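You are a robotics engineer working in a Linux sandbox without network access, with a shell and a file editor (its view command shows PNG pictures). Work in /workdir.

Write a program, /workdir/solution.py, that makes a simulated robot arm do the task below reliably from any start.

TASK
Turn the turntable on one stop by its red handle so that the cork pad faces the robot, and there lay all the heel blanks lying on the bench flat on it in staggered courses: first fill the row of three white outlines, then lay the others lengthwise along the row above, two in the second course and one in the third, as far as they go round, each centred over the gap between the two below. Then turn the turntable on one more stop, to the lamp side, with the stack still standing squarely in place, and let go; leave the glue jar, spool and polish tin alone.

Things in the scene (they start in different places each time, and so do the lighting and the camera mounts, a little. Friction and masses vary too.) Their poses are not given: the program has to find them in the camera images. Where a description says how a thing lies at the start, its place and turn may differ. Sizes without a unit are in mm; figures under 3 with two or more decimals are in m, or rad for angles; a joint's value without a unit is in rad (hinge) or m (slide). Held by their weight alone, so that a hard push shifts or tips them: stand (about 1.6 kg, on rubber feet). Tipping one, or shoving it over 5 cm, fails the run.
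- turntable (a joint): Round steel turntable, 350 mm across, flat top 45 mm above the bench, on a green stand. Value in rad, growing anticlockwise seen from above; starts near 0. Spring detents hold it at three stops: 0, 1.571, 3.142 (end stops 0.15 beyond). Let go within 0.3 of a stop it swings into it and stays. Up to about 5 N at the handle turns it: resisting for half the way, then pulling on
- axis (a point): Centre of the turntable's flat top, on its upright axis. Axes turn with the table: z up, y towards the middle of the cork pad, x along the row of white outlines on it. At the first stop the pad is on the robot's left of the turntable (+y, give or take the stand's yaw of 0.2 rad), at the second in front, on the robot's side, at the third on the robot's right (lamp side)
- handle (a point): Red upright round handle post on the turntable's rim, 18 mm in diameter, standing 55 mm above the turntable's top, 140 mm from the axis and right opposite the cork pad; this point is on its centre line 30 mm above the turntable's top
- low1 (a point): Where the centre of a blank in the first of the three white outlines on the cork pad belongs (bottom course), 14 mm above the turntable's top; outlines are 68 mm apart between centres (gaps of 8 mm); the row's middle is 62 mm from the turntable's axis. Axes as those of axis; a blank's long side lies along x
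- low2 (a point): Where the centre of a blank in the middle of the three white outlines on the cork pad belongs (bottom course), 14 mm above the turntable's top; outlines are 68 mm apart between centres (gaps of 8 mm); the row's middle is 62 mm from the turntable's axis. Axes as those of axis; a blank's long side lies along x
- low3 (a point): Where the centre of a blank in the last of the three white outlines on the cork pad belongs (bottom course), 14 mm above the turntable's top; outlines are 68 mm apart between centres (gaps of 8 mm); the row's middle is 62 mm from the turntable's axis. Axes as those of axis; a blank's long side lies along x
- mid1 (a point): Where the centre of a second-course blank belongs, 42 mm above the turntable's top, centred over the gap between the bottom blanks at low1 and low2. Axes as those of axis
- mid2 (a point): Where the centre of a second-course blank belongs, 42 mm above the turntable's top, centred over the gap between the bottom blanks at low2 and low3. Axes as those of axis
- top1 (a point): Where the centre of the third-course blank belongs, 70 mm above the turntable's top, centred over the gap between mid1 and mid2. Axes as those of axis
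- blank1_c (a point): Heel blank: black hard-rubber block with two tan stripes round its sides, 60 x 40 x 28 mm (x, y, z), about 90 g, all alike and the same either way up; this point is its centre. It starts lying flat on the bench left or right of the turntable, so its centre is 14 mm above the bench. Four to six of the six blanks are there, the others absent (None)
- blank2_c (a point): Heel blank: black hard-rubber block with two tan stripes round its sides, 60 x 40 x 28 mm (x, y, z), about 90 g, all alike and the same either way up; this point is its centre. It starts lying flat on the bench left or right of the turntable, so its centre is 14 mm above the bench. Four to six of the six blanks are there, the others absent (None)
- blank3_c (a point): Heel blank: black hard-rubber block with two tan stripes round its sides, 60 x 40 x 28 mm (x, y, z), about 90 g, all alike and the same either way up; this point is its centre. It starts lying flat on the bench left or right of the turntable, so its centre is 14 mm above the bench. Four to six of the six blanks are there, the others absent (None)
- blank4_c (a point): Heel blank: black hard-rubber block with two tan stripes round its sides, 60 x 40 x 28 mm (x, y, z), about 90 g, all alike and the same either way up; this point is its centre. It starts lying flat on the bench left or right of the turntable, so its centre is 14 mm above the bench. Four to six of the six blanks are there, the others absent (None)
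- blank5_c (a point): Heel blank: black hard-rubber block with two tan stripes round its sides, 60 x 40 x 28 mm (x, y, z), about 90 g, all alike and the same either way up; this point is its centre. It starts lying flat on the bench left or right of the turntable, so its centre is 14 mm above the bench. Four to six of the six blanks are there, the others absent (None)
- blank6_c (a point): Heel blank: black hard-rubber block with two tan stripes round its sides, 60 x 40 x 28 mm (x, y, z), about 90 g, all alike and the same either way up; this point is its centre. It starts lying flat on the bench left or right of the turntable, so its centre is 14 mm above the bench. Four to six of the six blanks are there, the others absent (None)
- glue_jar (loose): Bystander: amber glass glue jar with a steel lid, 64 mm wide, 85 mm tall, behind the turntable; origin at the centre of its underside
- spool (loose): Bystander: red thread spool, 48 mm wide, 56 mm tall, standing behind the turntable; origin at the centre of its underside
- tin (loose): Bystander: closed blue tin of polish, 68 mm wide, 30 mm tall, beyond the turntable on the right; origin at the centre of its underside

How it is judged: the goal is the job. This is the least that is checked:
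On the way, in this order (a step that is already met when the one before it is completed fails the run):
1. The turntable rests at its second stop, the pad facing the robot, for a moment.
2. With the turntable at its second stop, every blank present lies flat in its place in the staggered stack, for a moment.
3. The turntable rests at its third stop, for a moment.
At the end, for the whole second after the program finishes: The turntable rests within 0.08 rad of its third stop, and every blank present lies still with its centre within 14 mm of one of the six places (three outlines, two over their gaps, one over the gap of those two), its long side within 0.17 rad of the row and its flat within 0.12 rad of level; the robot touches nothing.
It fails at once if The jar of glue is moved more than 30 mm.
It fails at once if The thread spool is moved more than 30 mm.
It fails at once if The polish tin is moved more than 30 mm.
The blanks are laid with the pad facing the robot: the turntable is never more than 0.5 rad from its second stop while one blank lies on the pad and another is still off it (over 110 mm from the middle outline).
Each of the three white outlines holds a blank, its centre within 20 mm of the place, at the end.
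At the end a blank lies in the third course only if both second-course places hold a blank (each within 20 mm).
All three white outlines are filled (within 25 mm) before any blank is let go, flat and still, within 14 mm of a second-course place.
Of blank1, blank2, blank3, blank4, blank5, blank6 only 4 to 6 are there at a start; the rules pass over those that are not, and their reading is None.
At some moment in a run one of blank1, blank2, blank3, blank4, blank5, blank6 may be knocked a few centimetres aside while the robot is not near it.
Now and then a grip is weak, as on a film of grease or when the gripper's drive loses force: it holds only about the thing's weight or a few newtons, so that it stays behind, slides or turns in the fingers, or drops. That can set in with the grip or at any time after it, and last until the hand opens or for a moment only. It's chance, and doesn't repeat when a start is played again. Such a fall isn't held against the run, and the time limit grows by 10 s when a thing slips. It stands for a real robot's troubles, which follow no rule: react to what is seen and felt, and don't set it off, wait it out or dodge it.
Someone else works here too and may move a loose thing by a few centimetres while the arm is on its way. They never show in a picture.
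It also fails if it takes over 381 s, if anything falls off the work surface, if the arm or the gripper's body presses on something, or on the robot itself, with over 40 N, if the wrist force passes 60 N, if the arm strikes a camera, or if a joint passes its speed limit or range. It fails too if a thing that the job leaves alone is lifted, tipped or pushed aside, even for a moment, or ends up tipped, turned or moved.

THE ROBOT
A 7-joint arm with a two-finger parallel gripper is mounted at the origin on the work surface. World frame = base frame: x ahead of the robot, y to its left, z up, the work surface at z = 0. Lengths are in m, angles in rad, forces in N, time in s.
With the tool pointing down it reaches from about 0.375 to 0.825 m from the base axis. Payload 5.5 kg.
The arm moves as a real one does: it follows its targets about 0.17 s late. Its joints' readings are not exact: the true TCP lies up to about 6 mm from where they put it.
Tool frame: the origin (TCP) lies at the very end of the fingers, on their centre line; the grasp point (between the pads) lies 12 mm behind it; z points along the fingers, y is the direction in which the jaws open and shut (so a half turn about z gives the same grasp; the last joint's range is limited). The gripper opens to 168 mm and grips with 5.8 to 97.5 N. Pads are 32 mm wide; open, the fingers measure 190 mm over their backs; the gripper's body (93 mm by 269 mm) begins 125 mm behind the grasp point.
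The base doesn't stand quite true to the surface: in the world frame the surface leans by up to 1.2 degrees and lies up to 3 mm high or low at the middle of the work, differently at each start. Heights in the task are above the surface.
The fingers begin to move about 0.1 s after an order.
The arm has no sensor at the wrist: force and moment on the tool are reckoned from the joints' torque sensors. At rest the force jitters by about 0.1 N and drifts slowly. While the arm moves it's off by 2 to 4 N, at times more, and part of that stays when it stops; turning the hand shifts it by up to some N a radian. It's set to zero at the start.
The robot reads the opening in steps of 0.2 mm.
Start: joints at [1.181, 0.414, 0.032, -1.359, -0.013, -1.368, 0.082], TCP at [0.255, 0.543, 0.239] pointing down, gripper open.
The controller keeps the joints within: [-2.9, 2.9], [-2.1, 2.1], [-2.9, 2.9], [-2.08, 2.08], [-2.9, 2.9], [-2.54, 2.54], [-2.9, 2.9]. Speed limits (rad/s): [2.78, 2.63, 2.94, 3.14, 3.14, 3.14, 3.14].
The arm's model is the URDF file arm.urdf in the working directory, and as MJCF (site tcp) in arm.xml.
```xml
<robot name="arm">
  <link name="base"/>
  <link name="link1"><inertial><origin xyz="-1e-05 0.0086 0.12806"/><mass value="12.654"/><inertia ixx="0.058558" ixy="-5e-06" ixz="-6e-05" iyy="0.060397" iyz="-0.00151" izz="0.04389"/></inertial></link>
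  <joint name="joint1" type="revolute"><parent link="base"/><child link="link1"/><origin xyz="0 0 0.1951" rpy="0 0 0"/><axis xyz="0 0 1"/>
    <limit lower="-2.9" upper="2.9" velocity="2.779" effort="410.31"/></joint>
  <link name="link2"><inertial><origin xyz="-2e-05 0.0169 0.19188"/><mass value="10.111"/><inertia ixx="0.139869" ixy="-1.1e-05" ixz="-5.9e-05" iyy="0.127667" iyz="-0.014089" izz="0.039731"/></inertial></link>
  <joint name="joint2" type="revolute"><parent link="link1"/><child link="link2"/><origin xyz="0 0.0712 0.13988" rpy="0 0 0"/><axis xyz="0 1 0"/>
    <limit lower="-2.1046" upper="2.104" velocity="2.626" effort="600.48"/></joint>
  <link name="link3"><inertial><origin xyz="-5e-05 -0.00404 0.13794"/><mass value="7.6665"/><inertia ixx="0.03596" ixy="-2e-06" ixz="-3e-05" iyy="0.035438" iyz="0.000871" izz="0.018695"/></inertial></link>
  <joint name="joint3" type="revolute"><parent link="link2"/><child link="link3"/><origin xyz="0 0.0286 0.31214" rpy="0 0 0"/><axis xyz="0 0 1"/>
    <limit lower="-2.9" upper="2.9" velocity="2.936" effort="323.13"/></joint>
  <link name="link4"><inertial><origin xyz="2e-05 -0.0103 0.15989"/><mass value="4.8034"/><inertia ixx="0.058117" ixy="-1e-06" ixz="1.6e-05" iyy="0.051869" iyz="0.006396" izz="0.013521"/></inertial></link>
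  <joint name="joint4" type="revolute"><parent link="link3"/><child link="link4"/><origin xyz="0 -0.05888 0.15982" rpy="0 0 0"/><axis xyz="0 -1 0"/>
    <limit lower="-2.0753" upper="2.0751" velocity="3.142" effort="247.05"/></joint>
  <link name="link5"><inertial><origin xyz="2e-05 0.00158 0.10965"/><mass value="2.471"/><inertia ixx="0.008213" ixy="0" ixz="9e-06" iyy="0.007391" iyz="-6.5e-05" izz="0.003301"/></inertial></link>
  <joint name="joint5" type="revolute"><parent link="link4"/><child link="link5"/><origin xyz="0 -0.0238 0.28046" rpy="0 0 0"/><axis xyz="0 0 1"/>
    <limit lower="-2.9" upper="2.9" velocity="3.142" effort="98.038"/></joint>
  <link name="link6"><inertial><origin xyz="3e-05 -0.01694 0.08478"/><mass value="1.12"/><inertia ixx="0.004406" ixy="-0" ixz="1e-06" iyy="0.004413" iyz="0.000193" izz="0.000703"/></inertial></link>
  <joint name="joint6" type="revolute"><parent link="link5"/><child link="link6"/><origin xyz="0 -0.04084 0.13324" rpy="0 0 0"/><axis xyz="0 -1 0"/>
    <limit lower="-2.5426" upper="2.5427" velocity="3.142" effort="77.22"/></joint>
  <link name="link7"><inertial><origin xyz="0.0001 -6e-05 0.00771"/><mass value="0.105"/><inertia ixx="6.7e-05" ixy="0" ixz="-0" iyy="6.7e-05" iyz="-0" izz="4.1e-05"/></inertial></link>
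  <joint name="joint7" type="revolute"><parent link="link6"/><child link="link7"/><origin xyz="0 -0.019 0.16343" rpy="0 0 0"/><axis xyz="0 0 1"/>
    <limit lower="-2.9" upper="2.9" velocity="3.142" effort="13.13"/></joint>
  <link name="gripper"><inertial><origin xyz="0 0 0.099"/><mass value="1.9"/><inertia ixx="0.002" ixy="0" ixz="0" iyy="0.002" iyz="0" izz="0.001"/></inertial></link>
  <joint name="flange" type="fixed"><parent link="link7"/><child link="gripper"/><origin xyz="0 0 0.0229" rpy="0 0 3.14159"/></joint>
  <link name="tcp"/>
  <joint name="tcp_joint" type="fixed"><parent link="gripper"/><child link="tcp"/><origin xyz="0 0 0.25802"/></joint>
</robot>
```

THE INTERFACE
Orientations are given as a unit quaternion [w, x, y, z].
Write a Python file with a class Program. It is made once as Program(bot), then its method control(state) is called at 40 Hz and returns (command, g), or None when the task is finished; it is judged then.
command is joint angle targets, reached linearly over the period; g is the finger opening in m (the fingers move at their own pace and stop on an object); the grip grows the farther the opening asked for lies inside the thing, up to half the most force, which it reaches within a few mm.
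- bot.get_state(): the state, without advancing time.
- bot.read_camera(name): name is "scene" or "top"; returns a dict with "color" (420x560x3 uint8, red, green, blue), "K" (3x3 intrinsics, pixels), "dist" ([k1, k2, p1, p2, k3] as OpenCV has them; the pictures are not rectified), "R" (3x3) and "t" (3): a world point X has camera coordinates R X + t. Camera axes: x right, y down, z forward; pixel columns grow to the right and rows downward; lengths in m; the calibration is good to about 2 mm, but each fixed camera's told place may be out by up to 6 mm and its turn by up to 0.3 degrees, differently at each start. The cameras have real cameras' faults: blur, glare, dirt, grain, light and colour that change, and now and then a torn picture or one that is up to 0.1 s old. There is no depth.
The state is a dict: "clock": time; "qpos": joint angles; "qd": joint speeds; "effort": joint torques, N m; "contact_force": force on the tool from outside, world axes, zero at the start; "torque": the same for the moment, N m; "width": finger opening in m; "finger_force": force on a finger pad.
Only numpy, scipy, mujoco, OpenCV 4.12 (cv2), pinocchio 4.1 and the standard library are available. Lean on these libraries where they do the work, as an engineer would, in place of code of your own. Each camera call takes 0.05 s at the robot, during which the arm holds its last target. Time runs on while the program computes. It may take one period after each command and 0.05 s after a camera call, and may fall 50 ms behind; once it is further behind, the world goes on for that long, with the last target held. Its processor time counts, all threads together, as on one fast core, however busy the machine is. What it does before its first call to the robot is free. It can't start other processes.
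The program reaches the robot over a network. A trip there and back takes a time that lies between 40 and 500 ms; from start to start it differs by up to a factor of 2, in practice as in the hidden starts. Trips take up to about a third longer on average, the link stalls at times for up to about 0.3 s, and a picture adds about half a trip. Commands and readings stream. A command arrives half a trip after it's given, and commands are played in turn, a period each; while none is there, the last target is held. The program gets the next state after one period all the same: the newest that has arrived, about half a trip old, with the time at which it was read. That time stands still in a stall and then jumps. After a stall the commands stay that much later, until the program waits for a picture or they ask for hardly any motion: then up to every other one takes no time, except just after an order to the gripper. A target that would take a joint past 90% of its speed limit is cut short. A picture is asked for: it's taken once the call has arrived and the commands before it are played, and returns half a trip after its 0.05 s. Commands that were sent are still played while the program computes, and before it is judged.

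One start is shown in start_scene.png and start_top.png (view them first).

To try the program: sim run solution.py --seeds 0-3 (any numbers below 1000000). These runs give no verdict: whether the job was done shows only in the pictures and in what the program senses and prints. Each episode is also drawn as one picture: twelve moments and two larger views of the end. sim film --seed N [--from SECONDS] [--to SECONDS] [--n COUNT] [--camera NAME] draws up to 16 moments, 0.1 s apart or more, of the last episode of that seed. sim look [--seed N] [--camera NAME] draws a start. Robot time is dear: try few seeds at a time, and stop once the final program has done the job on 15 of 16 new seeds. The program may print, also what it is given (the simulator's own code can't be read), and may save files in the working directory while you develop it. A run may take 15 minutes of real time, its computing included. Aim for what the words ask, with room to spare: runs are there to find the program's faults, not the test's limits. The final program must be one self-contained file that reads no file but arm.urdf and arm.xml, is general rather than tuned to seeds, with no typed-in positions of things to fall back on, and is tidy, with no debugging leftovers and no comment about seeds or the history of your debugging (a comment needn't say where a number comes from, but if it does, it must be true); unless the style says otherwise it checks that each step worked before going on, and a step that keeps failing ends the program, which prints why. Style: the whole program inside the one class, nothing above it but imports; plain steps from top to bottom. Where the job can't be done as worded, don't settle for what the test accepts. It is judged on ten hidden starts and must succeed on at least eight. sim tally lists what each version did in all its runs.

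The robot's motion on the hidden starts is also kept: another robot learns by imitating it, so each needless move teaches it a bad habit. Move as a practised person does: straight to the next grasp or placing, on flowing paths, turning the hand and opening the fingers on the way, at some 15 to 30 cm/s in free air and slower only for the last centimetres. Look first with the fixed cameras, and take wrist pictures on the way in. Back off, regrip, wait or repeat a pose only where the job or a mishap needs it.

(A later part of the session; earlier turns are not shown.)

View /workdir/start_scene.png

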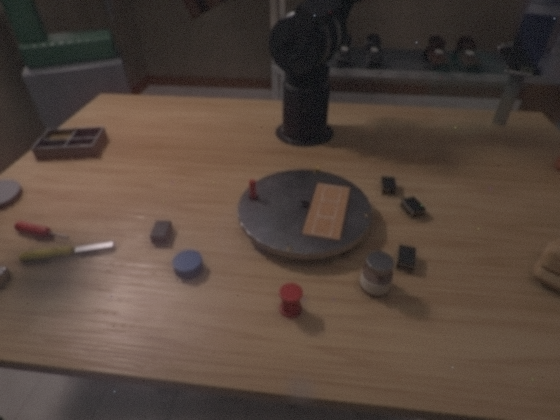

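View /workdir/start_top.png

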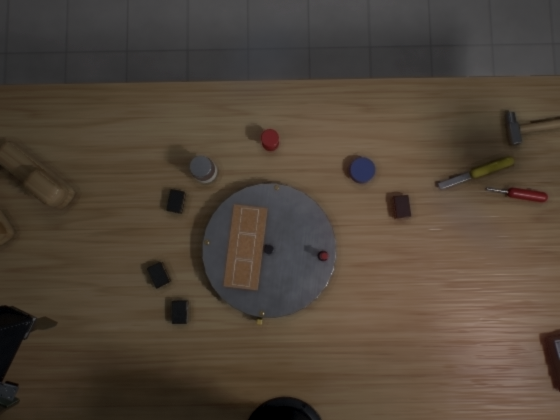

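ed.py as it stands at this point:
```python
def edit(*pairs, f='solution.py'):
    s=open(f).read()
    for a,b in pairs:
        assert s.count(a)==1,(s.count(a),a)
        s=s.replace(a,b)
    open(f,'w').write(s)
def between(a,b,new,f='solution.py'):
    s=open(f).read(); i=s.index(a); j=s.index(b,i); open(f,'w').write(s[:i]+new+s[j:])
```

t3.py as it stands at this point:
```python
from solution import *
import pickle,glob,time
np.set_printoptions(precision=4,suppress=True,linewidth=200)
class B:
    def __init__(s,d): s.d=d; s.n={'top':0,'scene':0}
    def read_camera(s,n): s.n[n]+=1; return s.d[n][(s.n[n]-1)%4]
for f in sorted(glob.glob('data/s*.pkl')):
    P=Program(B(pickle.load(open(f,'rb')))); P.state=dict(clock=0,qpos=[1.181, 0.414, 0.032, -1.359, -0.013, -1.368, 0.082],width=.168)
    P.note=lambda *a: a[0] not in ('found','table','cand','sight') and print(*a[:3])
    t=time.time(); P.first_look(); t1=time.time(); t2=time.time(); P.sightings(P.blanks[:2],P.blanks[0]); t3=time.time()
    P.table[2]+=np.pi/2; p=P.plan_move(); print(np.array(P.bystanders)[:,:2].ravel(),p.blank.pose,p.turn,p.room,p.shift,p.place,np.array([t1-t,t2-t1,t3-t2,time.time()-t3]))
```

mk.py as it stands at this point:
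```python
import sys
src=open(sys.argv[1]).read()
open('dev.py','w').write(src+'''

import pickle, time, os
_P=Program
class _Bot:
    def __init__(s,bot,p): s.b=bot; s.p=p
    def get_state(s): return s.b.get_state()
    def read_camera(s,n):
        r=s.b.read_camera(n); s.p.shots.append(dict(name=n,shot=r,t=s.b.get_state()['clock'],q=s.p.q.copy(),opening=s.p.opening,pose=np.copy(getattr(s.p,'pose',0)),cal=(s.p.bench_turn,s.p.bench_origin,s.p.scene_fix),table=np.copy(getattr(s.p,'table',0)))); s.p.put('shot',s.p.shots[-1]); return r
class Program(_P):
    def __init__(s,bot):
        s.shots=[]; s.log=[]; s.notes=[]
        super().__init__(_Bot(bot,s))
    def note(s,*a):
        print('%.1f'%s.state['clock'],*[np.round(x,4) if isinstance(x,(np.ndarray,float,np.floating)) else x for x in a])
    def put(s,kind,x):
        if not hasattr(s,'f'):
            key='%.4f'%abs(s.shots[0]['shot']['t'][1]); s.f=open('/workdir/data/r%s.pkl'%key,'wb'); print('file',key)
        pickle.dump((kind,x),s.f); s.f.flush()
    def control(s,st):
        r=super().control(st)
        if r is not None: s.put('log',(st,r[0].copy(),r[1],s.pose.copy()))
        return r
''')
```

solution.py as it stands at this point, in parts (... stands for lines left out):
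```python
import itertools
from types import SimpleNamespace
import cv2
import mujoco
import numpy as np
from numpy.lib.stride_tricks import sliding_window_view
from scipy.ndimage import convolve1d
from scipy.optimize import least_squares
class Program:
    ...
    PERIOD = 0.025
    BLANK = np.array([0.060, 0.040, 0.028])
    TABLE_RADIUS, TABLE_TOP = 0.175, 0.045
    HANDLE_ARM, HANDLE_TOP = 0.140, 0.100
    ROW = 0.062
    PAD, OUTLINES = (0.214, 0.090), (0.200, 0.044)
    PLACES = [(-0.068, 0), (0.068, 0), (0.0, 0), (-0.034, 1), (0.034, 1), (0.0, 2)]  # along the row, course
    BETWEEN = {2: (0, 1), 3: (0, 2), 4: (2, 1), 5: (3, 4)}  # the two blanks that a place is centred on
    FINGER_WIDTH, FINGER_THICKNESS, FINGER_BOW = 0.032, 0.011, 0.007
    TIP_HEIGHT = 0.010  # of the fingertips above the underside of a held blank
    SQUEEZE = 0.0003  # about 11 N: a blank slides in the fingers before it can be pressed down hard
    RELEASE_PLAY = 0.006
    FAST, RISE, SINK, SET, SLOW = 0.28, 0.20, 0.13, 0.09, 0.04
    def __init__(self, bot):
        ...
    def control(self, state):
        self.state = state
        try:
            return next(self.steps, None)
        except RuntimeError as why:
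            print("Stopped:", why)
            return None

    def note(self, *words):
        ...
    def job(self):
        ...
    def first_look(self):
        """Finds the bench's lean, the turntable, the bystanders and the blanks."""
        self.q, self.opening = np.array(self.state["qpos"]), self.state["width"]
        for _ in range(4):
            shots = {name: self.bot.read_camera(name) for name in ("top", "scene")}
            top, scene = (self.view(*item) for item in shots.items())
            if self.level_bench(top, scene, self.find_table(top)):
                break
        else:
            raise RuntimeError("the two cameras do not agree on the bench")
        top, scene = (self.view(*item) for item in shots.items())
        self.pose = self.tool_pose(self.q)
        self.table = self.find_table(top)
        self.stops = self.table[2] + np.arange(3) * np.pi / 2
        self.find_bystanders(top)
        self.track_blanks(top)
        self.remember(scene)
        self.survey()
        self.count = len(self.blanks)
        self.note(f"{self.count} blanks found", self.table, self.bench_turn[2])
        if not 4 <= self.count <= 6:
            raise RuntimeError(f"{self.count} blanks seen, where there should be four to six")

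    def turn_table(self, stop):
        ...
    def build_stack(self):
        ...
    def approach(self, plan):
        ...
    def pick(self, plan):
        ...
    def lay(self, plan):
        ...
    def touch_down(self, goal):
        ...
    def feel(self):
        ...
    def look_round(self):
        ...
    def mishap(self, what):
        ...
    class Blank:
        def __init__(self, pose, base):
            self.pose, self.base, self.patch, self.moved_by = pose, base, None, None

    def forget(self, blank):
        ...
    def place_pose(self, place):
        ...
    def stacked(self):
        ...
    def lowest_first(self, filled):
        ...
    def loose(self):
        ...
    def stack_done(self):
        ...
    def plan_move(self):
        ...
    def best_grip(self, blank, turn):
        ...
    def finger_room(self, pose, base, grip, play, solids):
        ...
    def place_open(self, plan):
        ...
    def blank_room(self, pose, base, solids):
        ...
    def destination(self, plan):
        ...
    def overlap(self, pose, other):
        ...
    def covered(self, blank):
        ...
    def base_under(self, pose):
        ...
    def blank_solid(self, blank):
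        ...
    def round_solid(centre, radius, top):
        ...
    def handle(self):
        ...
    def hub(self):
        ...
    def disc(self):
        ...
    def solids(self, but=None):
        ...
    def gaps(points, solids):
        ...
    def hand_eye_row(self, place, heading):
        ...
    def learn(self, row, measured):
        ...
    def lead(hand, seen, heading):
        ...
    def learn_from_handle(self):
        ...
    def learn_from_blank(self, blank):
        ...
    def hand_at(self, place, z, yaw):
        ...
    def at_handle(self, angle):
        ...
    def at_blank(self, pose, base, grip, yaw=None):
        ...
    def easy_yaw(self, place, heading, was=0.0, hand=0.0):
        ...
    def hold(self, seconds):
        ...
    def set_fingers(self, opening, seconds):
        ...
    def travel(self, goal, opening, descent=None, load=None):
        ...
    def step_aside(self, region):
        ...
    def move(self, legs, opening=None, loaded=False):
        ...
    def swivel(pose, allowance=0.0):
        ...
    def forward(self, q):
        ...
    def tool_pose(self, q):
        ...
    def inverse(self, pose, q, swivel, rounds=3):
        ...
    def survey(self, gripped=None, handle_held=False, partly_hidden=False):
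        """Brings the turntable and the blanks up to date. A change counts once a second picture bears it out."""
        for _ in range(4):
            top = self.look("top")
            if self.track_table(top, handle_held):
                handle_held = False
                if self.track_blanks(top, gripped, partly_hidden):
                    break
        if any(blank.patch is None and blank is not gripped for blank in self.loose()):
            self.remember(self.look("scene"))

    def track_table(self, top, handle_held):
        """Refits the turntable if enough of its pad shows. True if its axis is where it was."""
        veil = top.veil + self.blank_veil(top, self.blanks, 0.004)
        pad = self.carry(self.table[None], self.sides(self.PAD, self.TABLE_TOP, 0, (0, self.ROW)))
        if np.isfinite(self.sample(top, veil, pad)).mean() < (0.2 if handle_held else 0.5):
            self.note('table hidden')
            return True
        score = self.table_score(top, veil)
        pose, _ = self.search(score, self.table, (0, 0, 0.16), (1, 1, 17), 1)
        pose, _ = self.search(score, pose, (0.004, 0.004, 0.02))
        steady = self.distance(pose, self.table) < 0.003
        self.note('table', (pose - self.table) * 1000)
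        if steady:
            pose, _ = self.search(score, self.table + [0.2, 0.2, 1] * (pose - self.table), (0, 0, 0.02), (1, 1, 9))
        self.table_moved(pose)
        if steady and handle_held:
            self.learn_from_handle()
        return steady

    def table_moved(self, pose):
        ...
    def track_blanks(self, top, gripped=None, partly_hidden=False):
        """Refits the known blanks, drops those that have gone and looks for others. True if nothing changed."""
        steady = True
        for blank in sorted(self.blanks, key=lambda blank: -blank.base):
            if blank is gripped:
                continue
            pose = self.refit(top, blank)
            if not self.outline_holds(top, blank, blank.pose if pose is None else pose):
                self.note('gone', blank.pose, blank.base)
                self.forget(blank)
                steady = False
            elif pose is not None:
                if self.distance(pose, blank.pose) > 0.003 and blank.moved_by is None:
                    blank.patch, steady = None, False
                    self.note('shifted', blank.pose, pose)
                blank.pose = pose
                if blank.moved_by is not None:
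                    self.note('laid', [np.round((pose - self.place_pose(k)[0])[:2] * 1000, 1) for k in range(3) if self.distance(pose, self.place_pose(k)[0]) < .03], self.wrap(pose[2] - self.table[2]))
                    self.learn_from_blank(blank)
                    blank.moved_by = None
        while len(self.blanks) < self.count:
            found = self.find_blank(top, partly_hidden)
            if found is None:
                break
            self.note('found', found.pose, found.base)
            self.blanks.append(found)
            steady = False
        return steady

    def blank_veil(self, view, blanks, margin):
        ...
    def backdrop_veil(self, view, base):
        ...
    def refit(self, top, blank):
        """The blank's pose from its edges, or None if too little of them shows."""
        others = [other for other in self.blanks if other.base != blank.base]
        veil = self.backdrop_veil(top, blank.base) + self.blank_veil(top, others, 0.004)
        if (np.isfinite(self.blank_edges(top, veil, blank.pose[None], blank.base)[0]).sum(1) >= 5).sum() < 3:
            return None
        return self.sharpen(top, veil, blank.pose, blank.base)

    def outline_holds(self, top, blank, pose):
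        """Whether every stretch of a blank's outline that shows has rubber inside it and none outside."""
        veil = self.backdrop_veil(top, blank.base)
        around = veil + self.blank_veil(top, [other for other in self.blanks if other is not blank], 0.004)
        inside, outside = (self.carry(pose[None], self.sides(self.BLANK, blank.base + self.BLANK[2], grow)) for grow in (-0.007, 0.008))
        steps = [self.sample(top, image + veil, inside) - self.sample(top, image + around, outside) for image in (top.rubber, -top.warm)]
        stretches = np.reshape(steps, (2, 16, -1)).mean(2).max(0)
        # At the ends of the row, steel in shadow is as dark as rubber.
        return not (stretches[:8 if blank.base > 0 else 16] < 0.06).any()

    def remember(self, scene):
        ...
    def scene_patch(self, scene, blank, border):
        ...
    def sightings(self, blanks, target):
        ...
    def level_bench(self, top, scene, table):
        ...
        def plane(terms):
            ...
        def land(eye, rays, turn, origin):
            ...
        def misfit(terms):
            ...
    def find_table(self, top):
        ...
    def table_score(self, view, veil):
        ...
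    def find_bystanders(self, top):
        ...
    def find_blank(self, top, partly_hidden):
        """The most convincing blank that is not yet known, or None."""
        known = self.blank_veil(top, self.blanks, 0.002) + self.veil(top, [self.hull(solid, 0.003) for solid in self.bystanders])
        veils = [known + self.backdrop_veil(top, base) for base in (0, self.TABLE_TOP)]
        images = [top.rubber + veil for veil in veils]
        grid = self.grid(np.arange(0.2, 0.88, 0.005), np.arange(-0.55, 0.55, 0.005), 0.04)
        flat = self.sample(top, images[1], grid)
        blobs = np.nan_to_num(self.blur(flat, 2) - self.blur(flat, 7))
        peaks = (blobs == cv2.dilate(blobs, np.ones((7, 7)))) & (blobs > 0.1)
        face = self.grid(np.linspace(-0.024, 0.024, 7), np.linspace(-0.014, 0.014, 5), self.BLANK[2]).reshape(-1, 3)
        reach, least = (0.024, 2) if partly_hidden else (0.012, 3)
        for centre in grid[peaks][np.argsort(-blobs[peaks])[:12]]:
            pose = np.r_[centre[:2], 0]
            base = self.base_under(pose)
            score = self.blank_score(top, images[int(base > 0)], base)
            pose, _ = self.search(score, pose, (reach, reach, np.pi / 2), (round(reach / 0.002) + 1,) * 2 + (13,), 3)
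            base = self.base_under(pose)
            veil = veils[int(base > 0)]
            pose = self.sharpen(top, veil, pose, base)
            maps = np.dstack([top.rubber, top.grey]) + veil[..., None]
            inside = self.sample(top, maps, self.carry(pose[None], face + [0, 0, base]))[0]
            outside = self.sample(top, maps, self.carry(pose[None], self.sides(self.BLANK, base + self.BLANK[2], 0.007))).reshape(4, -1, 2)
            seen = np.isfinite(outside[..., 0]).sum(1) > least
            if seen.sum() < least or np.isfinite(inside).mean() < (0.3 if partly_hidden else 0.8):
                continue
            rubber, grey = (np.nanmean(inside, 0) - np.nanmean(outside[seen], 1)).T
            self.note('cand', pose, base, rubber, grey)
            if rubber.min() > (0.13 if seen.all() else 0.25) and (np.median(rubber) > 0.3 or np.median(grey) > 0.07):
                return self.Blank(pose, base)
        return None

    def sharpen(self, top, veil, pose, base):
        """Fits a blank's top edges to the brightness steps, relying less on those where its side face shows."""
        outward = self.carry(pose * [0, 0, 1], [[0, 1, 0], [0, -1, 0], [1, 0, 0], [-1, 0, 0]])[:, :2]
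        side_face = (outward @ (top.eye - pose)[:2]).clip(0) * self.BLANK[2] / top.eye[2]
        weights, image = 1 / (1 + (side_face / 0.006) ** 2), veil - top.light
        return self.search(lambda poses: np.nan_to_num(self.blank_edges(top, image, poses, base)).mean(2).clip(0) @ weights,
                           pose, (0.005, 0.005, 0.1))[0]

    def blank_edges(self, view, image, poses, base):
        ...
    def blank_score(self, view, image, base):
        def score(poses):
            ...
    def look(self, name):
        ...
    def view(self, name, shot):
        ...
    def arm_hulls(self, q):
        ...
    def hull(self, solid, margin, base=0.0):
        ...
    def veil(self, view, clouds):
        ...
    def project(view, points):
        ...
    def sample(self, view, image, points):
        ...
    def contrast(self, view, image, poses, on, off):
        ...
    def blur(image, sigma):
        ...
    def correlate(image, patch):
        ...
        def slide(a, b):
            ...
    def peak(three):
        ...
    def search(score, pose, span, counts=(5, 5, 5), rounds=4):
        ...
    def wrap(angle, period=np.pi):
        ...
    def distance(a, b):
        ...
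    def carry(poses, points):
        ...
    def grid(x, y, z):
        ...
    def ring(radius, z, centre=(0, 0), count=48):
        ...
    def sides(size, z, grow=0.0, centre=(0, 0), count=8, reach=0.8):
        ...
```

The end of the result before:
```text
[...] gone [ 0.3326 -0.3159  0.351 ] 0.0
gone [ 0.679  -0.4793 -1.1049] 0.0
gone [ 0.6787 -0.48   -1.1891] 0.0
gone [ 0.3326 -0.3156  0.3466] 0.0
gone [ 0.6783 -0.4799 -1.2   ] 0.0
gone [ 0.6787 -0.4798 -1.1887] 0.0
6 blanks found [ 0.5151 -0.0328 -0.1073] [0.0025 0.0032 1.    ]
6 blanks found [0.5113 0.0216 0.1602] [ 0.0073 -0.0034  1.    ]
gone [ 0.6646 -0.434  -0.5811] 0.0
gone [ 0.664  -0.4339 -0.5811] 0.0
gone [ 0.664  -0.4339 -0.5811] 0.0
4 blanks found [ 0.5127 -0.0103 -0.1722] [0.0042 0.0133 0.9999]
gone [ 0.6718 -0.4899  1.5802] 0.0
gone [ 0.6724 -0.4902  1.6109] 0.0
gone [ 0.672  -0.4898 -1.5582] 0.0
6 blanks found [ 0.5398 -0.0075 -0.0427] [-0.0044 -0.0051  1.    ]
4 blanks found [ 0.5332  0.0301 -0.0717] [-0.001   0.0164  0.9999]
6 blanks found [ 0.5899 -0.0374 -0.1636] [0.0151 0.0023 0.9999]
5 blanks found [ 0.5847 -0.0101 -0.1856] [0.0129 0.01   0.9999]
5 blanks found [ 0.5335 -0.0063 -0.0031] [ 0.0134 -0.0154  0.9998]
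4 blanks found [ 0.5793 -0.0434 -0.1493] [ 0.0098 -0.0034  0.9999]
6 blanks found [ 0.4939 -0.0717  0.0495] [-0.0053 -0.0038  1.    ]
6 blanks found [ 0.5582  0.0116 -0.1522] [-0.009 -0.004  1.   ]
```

```bash
cd /workdir; python - <<'E'
from ed import *
between("            maps = np.dstack(","        return None\n\n    def sharpen",'''            if self.looks_like_blank(top, veil, pose, base, partly_hidden):
                return self.Blank(pose, base)
''')
edit(("""        face = self.grid(np.linspace(-0.024, 0.024, 7), np.linspace(-0.014, 0.014, 5), self.BLANK[2]).reshape(-1, 3)
        reach, least = (0.024, 2) if partly_hidden else (0.012, 3)
""","        reach = 0.024 if partly_hidden else 0.012\n"),
("    def sharpen(",'''    def looks_like_blank(self, top, veil, pose, base, partly_hidden):
        """Whether a face is evenly rubber-like and stands out on all sides, more than a shadow would."""
        height, least = base + self.BLANK[2], 2 if partly_hidden else 3
        maps = np.dstack([top.rubber, top.grey, -top.warm]) + veil[..., None]
        face = self.grid(np.linspace(-0.024, 0.024, 7), np.linspace(-0.014, 0.014, 5), height).reshape(-1, 3)
        inside = self.sample(top, maps, self.carry(pose[None], face))[0]
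        outside = self.sample(top, maps, self.carry(pose[None], self.sides(self.BLANK, height, 0.007))).reshape(4, -1, 3)
        seen = np.isfinite(outside[..., 0]).sum(1) > least
        if seen.sum() < least or np.isfinite(inside).mean() < (0.3 if partly_hidden else 0.8):
            return False
        steps = np.nanmean(inside, 0) - np.nanmean(outside[seen], 1)
        rubber, grey, dark = np.median(steps, 0)
        patchiness = np.nanmean(inside[:, 0]) - np.nanpercentile(inside[:, 0], 15)
        self.note('cand', pose, base, steps[:, 0], grey, dark, patchiness)
        return (steps[:, 0].min() > (0.13 if seen.all() else 0.25) and (rubber > 0.3 or grey > 0.07)
                and dark > 0.03 and patchiness < 0.5 * max(rubber, dark))

    def sharpen('''),
("""        stretches = np.reshape(steps, (2, 16, -1)).mean(2).max(0)
        # At the ends of the row, steel in shadow is as dark as rubber.
        return not (stretches[:8 if blank.base > 0 else 16] < 0.06).any()
""","""        broken = (np.reshape(steps, (2, 4, 4, -1)).mean(3).max(0) < 0.06).any(1)
        # A shadow can be as dark as rubber: on the bench at any one side, on the steel at the ends of the row.
        return broken.sum() < 2 if blank.base == 0 else not broken[:2].any()
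"""),
("""            if not self.outline_holds(top, blank, blank.pose if pose is None else pose):
                self.note('gone', blank.pose, blank.base)
                self.forget(blank)
                steady = False
""","""            doubted, blank.doubted = blank.doubted, not self.outline_holds(top, blank, blank.pose if pose is None else pose)
            if blank.doubted:
                self.note('gone' if doubted else 'doubt', blank.pose, blank.base)
                steady = False
                if doubted:
                    self.forget(blank)
"""),
("self.patch, self.moved_by = pose, base, None, None","self.patch, self.moved_by, self.doubted = pose, base, None, None, False"),
("""        for _ in range(4):
            top = self.look("top")""","""        for _ in range(5):
            top = self.look("top")"""))
E
python t3.py 2>&1 | cut -c1-150 | grep -v '^\[' | cut -c1-40;  python mk.py solution.py; time sim run dev.py --seeds 0-3 | grep -v -e cand -e 'table hidden' -e ' found \['
```

```text
5 blanks found [0.5489 0.0289 0.0252] [0
5 blanks found [ 0.5009 -0.015  -0.1624]
5 blanks found [0.5824 0.0078 0.162 ] [-
4 blanks found [ 0.5132 -0.0236 -0.1879]
4 blanks found [ 0.4983 -0.0183 -0.0958]
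6 blanks found [ 0.506   0.0385 -0.1565]
doubt [ 0.6559 -0.4389 -0.9897] 0.0
gone [ 0.6559 -0.4389 -0.9897] 0.0
5 blanks found [ 0.5076 -0.0241 -0.0399]
5 blanks found [ 0.5444  0.0239 -0.1225]
5 blanks found [0.589  0.0353 0.1205] [-
5 blanks found [0.5121 0.0281 0.1247] [-
5 blanks found [ 0.5518  0.0044 -0.1963]
5 blanks found [ 0.5592 -0.0125 -0.1407]
5 blanks found [ 0.5329  0.0266 -0.142 ]
5 blanks found [ 0.5151 -0.0328 -0.1073]
6 blanks found [0.5113 0.0216 0.1602] [ 
4 blanks found [ 0.5127 -0.0103 -0.1722]
5 blanks found [ 0.5398 -0.0075 -0.0427]
4 blanks found [ 0.5332  0.0301 -0.0717]
6 blanks found [ 0.5899 -0.0374 -0.1636]
5 blanks found [ 0.5847 -0.0101 -0.1856]
5 blanks found [ 0.5335 -0.0063 -0.0031]
4 blanks found [ 0.5793 -0.0434 -0.1493]
6 blanks found [ 0.4939 -0.0717  0.0495]
6 blanks found [ 0.5582  0.0116 -0.1522]
seed 0: ran (43.75 s, 0.68 s of it while the program computed)
  peaks (forces smoothed over 0.04 s; joint_speed as a share of its limit): {'wrist_N': 20.1, 'joint_speed': 0.66}
  printed:
    file 0.5884
    0.0 table [ 0.32 -0.32  1.6 ]
    5.7 table [ 0.512  0.32  28.48 ]
    5.7 learn -3.9376 6.1405
    8.1 table [  0.192  -0.32  -27.6  ]
    8.1 learn 3.4143 6.1333
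    8.6 plan [ 0.59   -0.2462  0.4364] 0 0.0 0 0.013 0.0126
    10.1 sight True [0.1752 0.9298 0.    ] 0.9881 0.9881
    11.6 table [  0.192   0.48  -24.24 ]
    14.3 touch 0.0 1.5238 1.5238
    14.3 plan [0.4333 0.3057 0.0323] 1 0.0 0 0.013 0.013
    16.8 sight False [1.3504 0.1291 0.    ] 0.8606 0.8606
    16.8 sight True [-0.2992  1.1124  0.    ] 0.9876 0.9876
    18.2 table [0.128 0.192 4.48 ]
    18.2 laid [array([0.8, 1.9])] 0.0064
    18.2 learn 0.6331 1.5243
    18.2 learn -2.9917 1.8776
    20.9 touch 0.0 1.1645 1.1645
    20.9 table [-0.8  -0.16 51.2 ]
    20.9 shifted [ 0.442  -0.0789  1.4188] [ 0.439  -0.0749  1.3768]
    20.9 table [-0.672  0.448  2.56 ]
    20.9 plan [0.3382 0.3259 0.0272] 2 0.0 0 0.013 0.013
    23.3 sight True [1.444 0.561 0.   ] 0.9919 0.9919
    24.8 table [  0.448  -0.32  -30.96 ]
    24.8 laid [array([ 2.8, -1.9])] -0.02
    24.8 learn 1.5879 1.5518
    24.8 learn -0.2157 2.2039
    28.7 touch 0.0009 19.6654 1.3206
    28.7 plan [ 0.3126 -0.3066 -0.2757] 3 0.0 0 0.013 0.013
    31.0 sight True [1.6079 0.2011 0.    ] 0.9829 0.982
    32.5 table [  0.128   1.68  -10.72 ]
    32.5 laid [array([1. , 5.1])] -0.0016
    32.5 learn -0.0533 1.1388
    32.5 learn -5.4431 1.4752
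    35.5 touch 0.0 0.7463 0.7463
    38.4 table [-0.032 -1.12   4.4  ]
    38.4 learn -0.8735 1.345
    40.8 table [  0.128  -0.352 -18.88 ]
    40.8 learn 2.3287 1.278
    42.0 table [ -0.128  -0.352 -16.96 ]
    42.0 done, 4 blanks stacked and turned to the lamp side
seed 1: ran (47.72 s, 0.71 s of it while the program computed)
  peaks (forces smoothed over 0.04 s; joint_speed as a share of its limit): {'wrist_N': 20.29, 'joint_speed': 0.65}; upsets: ['blank4 knocked at 45.0 s']
  printed:
    file 0.5830
    0.0 table [-0.128  0.    -1.28 ]
    5.5 table [  0.     0.32 -26.8 ]
    5.5 learn 4.0511 6.1405
    7.9 table [-0.128  0.448 11.28 ]
    7.9 learn -1.1678 6.1363
    8.3 plan [ 0.5714 -0.2605  0.0299] 0 0.0 0 0.013 0.013
    10.3 sight True [ 0.1992 -0.2741  0.    ] 0.9922 0.9922
    11.6 table [ 0.128 -0.128 15.36 ]
    14.0 touch 0.0 2.7103 2.7103
    14.1 plan [0.4924 0.2674 0.0507] 1 0.0 0 0.013 0.013
    16.2 sight True [0.4147 0.4375 0.    ] 0.9238 0.9238
    17.6 table [0.32 0.8  8.  ]
    17.6 laid [array([-0.4,  0. ])] -0.0032
    17.6 learn 0.033 1.5016
    17.6 learn 1.0165 2.0513
    20.0 touch 0.0 1.9129 1.9129
    20.0 plan [ 0.6364  0.3186 -0.3049] 2 0.0 0 0.013 0.013
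    22.0 sight True [ 0.3131 -0.0418  0.    ] 0.9776 0.9776
    23.3 table [ 0.     0.064 -7.6  ]
    23.3 laid [array([-1. ,  7.4])] 0.0168
    23.3 learn -0.8013 1.5823
    23.3 learn 6.4543 2.221
    26.5 touch 0.0 1.6363 1.6363
    26.5 plan [ 0.4456 -0.3449 -0.552 ] 3 0.0 0 0.013 0.013
    28.8 sight True [1.0715 0.2469 0.    ] 0.9878 0.9878
    30.1 table [ 0.32  -0.256 -2.8  ]
    30.1 laid [array([-1. ,  4.9])] -0.004
    30.1 learn 0.096 1.1444
    30.1 learn -1.4176 1.8424
    32.9 touch 0.0 1.3184 1.3184
    32.9 plan [ 0.3175  0.3147 -0.1067] 4 0.0 0 0.013 0.013
    35.3 sight True [-0.2981 -0.2335  0.    ] 0.9727 0.9727
    36.7 table [-0.128  0.8    7.36 ]
    39.8 touch 0.0026 18.4224 1.4386
    42.7 table [-0.48 -2.   36.8 ]
    42.7 learn -5.3426 1.3058
    45.0 table [ 0.672  0.    -2.72 ]
    45.0 learn -0.3662 1.1646
    46.1 table [0.32 0.32 2.4 ]
    46.1 done, 5 blanks stacked and turned to the lamp side
seed 2: ran (50.03 s, 0.59 s of it while the program computed)
  peaks (forces smoothed over 0.04 s; joint_speed as a share of its limit): {'wrist_N': 21.54, 'joint_speed': 0.7}; upsets: ['blank1 was moved 19 mm at 9.2 s']
  printed:
    file 0.5883
    0.0 table [0. 0. 0.]
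    5.2 table [ 0.736 -0.128 26.08 ]
    5.2 learn -3.1003 6.1405
    7.4 table [  2.4   -0.88 -28.16]
    7.4 learn 2.4793 6.1364
    7.8 plan [0.4259 0.2226 0.0571] 1 0.0 0 0.01 0.01
    9.8 sight False [16.392  -8.3926  0.    ] 0.9753 0.6571
    9.8 sight False [ 1.2828 -0.2283  0.    ] 0.9755 0.9755
    9.8 sight True [0.2532 0.1748 0.    ] 0.9896 0.9896
    9.8 sight False [16.3404 -8.6236  0.    ] 0.9748 0.6569
    9.8 sight False [ 0.7274 -0.735   0.    ] 0.9757 0.9757
    9.8 sight True [0.4034 0.057  0.    ] 0.9891 0.9891
    9.8 a blank is not where it was
    11.3 table [ -0.192   0.128 -16.32 ]
    11.3 table [-0.128  0.128  0.64 ]
    11.3 plan [0.4259 0.2226 0.0571] 1 0.0 0 0.01 0.01
    12.8 sight False [ 0.2226 -0.5564  0.    ] 0.9787 0.9787
    12.8 sight True [0.4986 0.3435 0.    ] 0.9886 0.9886
    14.1 table [-0.192  0.128  6.24 ]
    16.4 touch 0.0 1.1856 1.1856
    16.4 plan [ 0.3756 -0.27   -0.1894] 0 0.0 0 0.013 0.013
    18.6 sight True [ 1.2377 -0.2614  0.    ] 0.9825 0.9825
    20.0 table [-0.192 -0.128 -1.28 ]
    20.0 laid [array([ 2.7, -3. ])] 0.0048
    20.0 learn 3.1967 1.8857
    20.0 learn 0.1037 2.0301
    22.5 touch 0.0 1.4941 1.4941
    22.6 plan [ 0.5521  0.2686 -0.1846] 2 0.0 0 0.013 0.013
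    24.8 sight False [1.5433 1.6828 0.    ] 0.8806 0.8655
    24.8 sight True [-0.7973  0.4624  0.    ] 0.9897 0.9897
    26.1 table [ 0.     1.328 -0.64 ]
    26.1 laid [array([ 0.8, -0.8])] 0.0132
    26.1 learn -0.7901 1.235
    26.1 learn 0.049 1.8496
    29.1 touch 0.0018 15.5943 1.1095
    29.1 plan [ 0.4442  0.2932 -0.0967] 4 0.0 0 0.013 0.013
    31.1 sight True [1.2648 0.8285 0.    ] 0.9605 0.9605
    32.4 table [ -0.064   0.192 -21.52 ]
    32.4 shifted [ 0.4279 -0.07   -1.7573] [ 0.4294 -0.0734 -1.7153]
    32.4 laid [array([0.5, 2.3])] 0.0388
    32.4 learn -0.0313 1.1062
    32.4 learn 5.4777 2.3749
    32.4 table [-0.192  0.48   1.2  ]
    35.2 touch 0.0 3.3053 1.2159
    35.2 plan [ 0.6079 -0.3231 -0.1263] 3 0.0 0 0.013 0.013
    37.5 sight True [-0.4364  0.2211  0.    ] 0.9863 0.9863
    42.2 touch 0.0 0.7772 0.7772
    47.4 table [ -0.88   -1.328 -19.36 ]
    47.4 learn 1.8369 1.1372
    48.5 table [ -1.552  -1.328 -20.48 ]
    48.5 done, 5 blanks stacked and turned to the lamp side
seed 3: ran (93.75 s, 1.08 s of it while the program computed)
  peaks (forces smoothed over 0.04 s; joint_speed as a share of its limit): {'wrist_N': 30.57, 'joint_speed': 0.57}; upsets: ['blank1 was moved 25 mm at 2.1 s', 'blank6 knocked at 38.5 s']
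  printed:
    file 0.5659
    0.0 table [ 0.    -0.128  0.   ]
    5.3 table [0.   0.   0.64]
    5.3 learn -0.0896 6.1405
    5.3 shifted [0.34   0.254  0.2577] [0.3319 0.2596 0.3753]
    5.3 table [-0.512  0.128  5.68 ]
    5.3 shifted [0.3319 0.2596 0.3753] [0.329  0.2677 0.2241]
    5.3 table [-0.32   0.128  0.32 ]
    5.3 shifted [0.329  0.2677 0.2241] [0.3269 0.2751 0.2725]
    5.3 table [-0.256  0.     0.   ]
    8.5 table [  0.     0.8  -62.64]
    8.5 learn 9.7215 6.1266
    8.8 plan [ 0.5638  0.2747 -0.4033] 1 0.0 0 0.013 0.013
    10.7 sight True [0.6739 1.1577 0.    ] 0.9696 0.9696
    12.0 table [-0.32  -0.672 -2.72 ]
    14.3 touch 0.0 1.7592 1.7592
    14.3 table [-0.128  0.416 -7.12 ]
    14.3 plan [0.3272 0.2756 0.2557] 0 0.0 0 0.013 0.013
    16.3 sight True [ 0.3115 -0.2824  0.    ] 0.9862 0.9862
    17.6 table [-0.192  0.448  1.92 ]
    17.6 laid [array([1.1, 7.6])] -0.0008
    17.6 learn -1.7149 1.9215
    17.6 learn 5.6101 1.9758
    20.5 touch 0.0 1.616 1.616
    20.5 plan [ 0.5143 -0.2594  0.0273] 2 0.0 0 0.01 0.01
    22.4 sight True [ 0.5794 -1.0039  0.    ] 0.9767 0.9767
    22.4 sight False [ 5.5864 13.2791  0.    ] 0.7635 0.0
    22.4 sight False [0.2631 0.5322 0.    ] 0.9901 0.9901
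    22.4 sight True [ 0.5273 -1.8726  0.    ] 0.9708 0.965
    22.4 sight False [-4.2796 10.2271  0.    ] 0.7623 0.0
    22.4 sight False [0.2907 0.4172 0.    ] 0.9875 0.9875
    22.4 a blank is not where it was
    24.3 plan [ 0.5143 -0.2594  0.0273] 2 0.0 0 0.01 0.01
    26.1 sight True [ 1.2533 -1.2609  0.    ] 0.9694 0.9694
    26.1 sight False [0.4947 0.1221 0.    ] 0.9913 0.9913
    26.1 sight False [-1.3987 10.271   0.    ] 0.8078 0.0
    26.1 sight True [ 0.4841 -0.998   0.    ] 0.9755 0.9755
    26.1 sight False [0.3059 0.3287 0.    ] 0.9894 0.9894
    26.1 sight False [-1.402  10.2793  0.    ] 0.8155 0.0
    26.1 a blank is not where it was
    28.0 plan [ 0.5143 -0.2594  0.0273] 2 0.0 0 0.01 0.01
    29.8 sight True [ 1.2295 -1.3295  0.    ] 0.9716 0.9716
    29.8 sight False [0.5085 0.3336 0.    ] 0.9891 0.9891
    29.8 sight False [-1.3681 10.2695  0.    ] 0.8027 0.0
    29.8 sight True [ 0.5787 -1.2768  0.    ] 0.9754 0.9754
    29.8 sight False [0.3016 0.2059 0.    ] 0.9917 0.9917
    29.8 sight False [-1.3631 10.2646  0.    ] 0.7972 0.0
    29.8 a blank is not where it was
    31.6 plan [ 0.5143 -0.2594  0.0273] 2 0.0 0 0.01 0.01
    33.5 sight True [ 1.3605 -0.9525  0.    ] 0.9728 0.9728
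    33.5 sight False [0.0871 0.3354 0.    ] 0.9916 0.9916
    33.5 sight False [-4.286  10.2435  0.    ] 0.7721 0.0
    33.5 sight True [ 0.6272 -1.3794  0.    ] 0.9738 0.9738
    33.5 sight False [0.2643 0.3432 0.    ] 0.9898 0.9898
    33.5 sight False [-4.2834 10.2194  0.    ] 0.7568 0.0
    33.5 a blank is not where it was
    35.3 plan [ 0.5143 -0.2594  0.0273] 2 0.0 0 0.01 0.01
    37.1 sight True [ 0.8866 -1.0089  0.    ] 0.9717 0.9717
    37.1 sight False [0.4437 0.4762 0.    ] 0.9895 0.9895
    37.1 sight False [-1.3826 10.2687  0.    ] 0.812 0.0
    37.1 sight True [ 0.7061 -1.3089  0.    ] 0.9766 0.9766
    37.1 sight False [0.1494 0.3525 0.    ] 0.9893 0.9893
    37.1 sight False [-1.3811 10.2577  0.    ] 0.8049 0.0
    37.1 a blank is not where it was
    39.1 doubt [ 0.5522 -0.3428 -0.4768] 0.0
    39.1 gone [ 0.5522 -0.3428 -0.4768] 0.0
    41.3 shifted [ 0.5143 -0.2594  0.0273] [ 0.5114 -0.2512  0.0373]
    41.3 plan [ 0.417  -0.3294 -0.0944] 2 0.0 0 0.013 0.013
    44.0 sight False [-0.1979 -0.0085  0.    ] 0.9819 0.9819
    44.0 sight True [1.5298 0.3512 0.    ] 0.9829 0.9827
    44.0 sight False [-0.0191  0.2873  0.    ] 0.9884 0.9884
    45.2 table [-0.128  0.064 -2.32 ]
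    45.2 laid [array([ 1. , -4.3])] 0.0352
    45.2 learn 0.7999 1.2522
    45.2 learn -1.7728 2.2627
    48.5 touch 0.0 1.5447 1.5447
    48.5 plan [ 0.5113 -0.2493  0.0365] 3 1.5708 0 0.013 0.013
    50.5 sight True [-0.5385  3.2568  0.    ] 0.9274 0.9053
    50.5 sight False [0.0785 0.1429 0.    ] 0.9759 0.9759
    51.7 table [0.352 0.32  3.84 ]
    51.7 laid [array([-0.4,  9.5])] 0.0028
    51.7 learn 0.2448 1.1126
    51.7 learn 7.4583 2.2133
    52.4 plan [ 0.4862  0.0375 -1.548 ] 2 0.0 0 0.01 0.0093
    54.2 sight True [-1.3933  0.0443  0.    ] 0.8051 0.8051
    57.4 touch 0.0009 9.7158 1.5608
    57.4 plan [ 0.5117 -0.2506  0.0741] 3 1.5708 0 0.013 0.013
    59.4 sight True [-0.6634  3.7819  0.    ] 0.9206 0.8871
    59.4 sight False [-0.0824  0.6354  0.    ] 0.9658 0.9658
    60.7 table [0.32  0.064 3.84 ]
    60.7 laid [array([-0.2, -3.1])] 0.0032
    60.7 learn 0.2115 1.0853
    60.7 learn -6.227 1.0023
    62.0 a blank slipped from the fingers
    63.4 plan [ 0.5096 -0.2551 -0.0179] 3 1.5708 0 0.013 0.013
    65.4 sight False [0.1515 0.0404 0.    ] 0.9815 0.9815
    65.4 sight True [-0.6923  2.4967  0.    ] 0.969 0.9611
    66.8 table [0.192 0.672 1.52 ]
    67.4 plan [ 0.4857  0.1034 -1.5508] 1 0.0 0 0.013 0.013
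    69.5 sight True [-1.7809  0.3832  0.    ] 0.8595 0.8556
    70.8 table [  0.752  -0.064 -13.12 ]
    72.7 touch 0.0009 8.136 1.6717
    72.7 table [ 0.8 -0.8 38.8]
    72.7 shifted [ 0.4911 -0.0411  1.6198] [ 0.4886 -0.0389  1.5966]
    72.7 table [ 0.48  0.32 -8.  ]
    72.7 plan [ 0.5085 -0.2553 -0.0243] 3 1.5708 0 0.013 0.013
    75.1 sight False [ 0.1089 -0.1717  0.    ] 0.9734 0.9734
    75.1 sight True [-1.1994  0.8521  0.    ] 0.9588 0.9588
    76.4 table [  0.     2.32 -40.8 ]
    76.4 shifted [ 0.4863 -0.0377  1.5513] [ 0.4885 -0.0445  1.6125]
    76.4 laid [array([-1.3, -2.1])] 0.02
    76.4 learn 0.0708 1.0768
    76.4 learn -2.0444 1.0011
    76.4 table [-0.8  2.  -6.4]
    79.0 touch 0.0 1.2018 1.2018
    79.0 plan [ 0.543  -0.3106 -0.4472] 4 0.0 0 0.013 0.013
    81.1 sight True [-0.472   0.4191  0.    ] 0.9733 0.9733
    82.4 table [-0.736  0.48   9.28 ]
    85.9 touch 0.0 1.2991 1.2991
    88.7 table [ 0.    -0.288 29.2  ]
    88.7 learn -4.0139 1.3162
    91.1 table [ -0.128  -0.928 -13.04 ]
    91.1 learn 1.8101 1.125
    92.2 table [ -0.192  -0.8   -10.64 ]
    92.2 done, 5 blanks stacked and turned to the lamp side
seed 0 drawn, picture: /workdir/pics/film_32_0.png
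seed 1 drawn, picture: /workdir/pics/film_32_1.png
seed 2 drawn, picture: /workdir/pics/film_32_2.png
seed 3 drawn, picture: /workdir/pics/film_32_3.png
4 run

real	4m36.554s
user	0m0.042s
sys	0m0.025s
```

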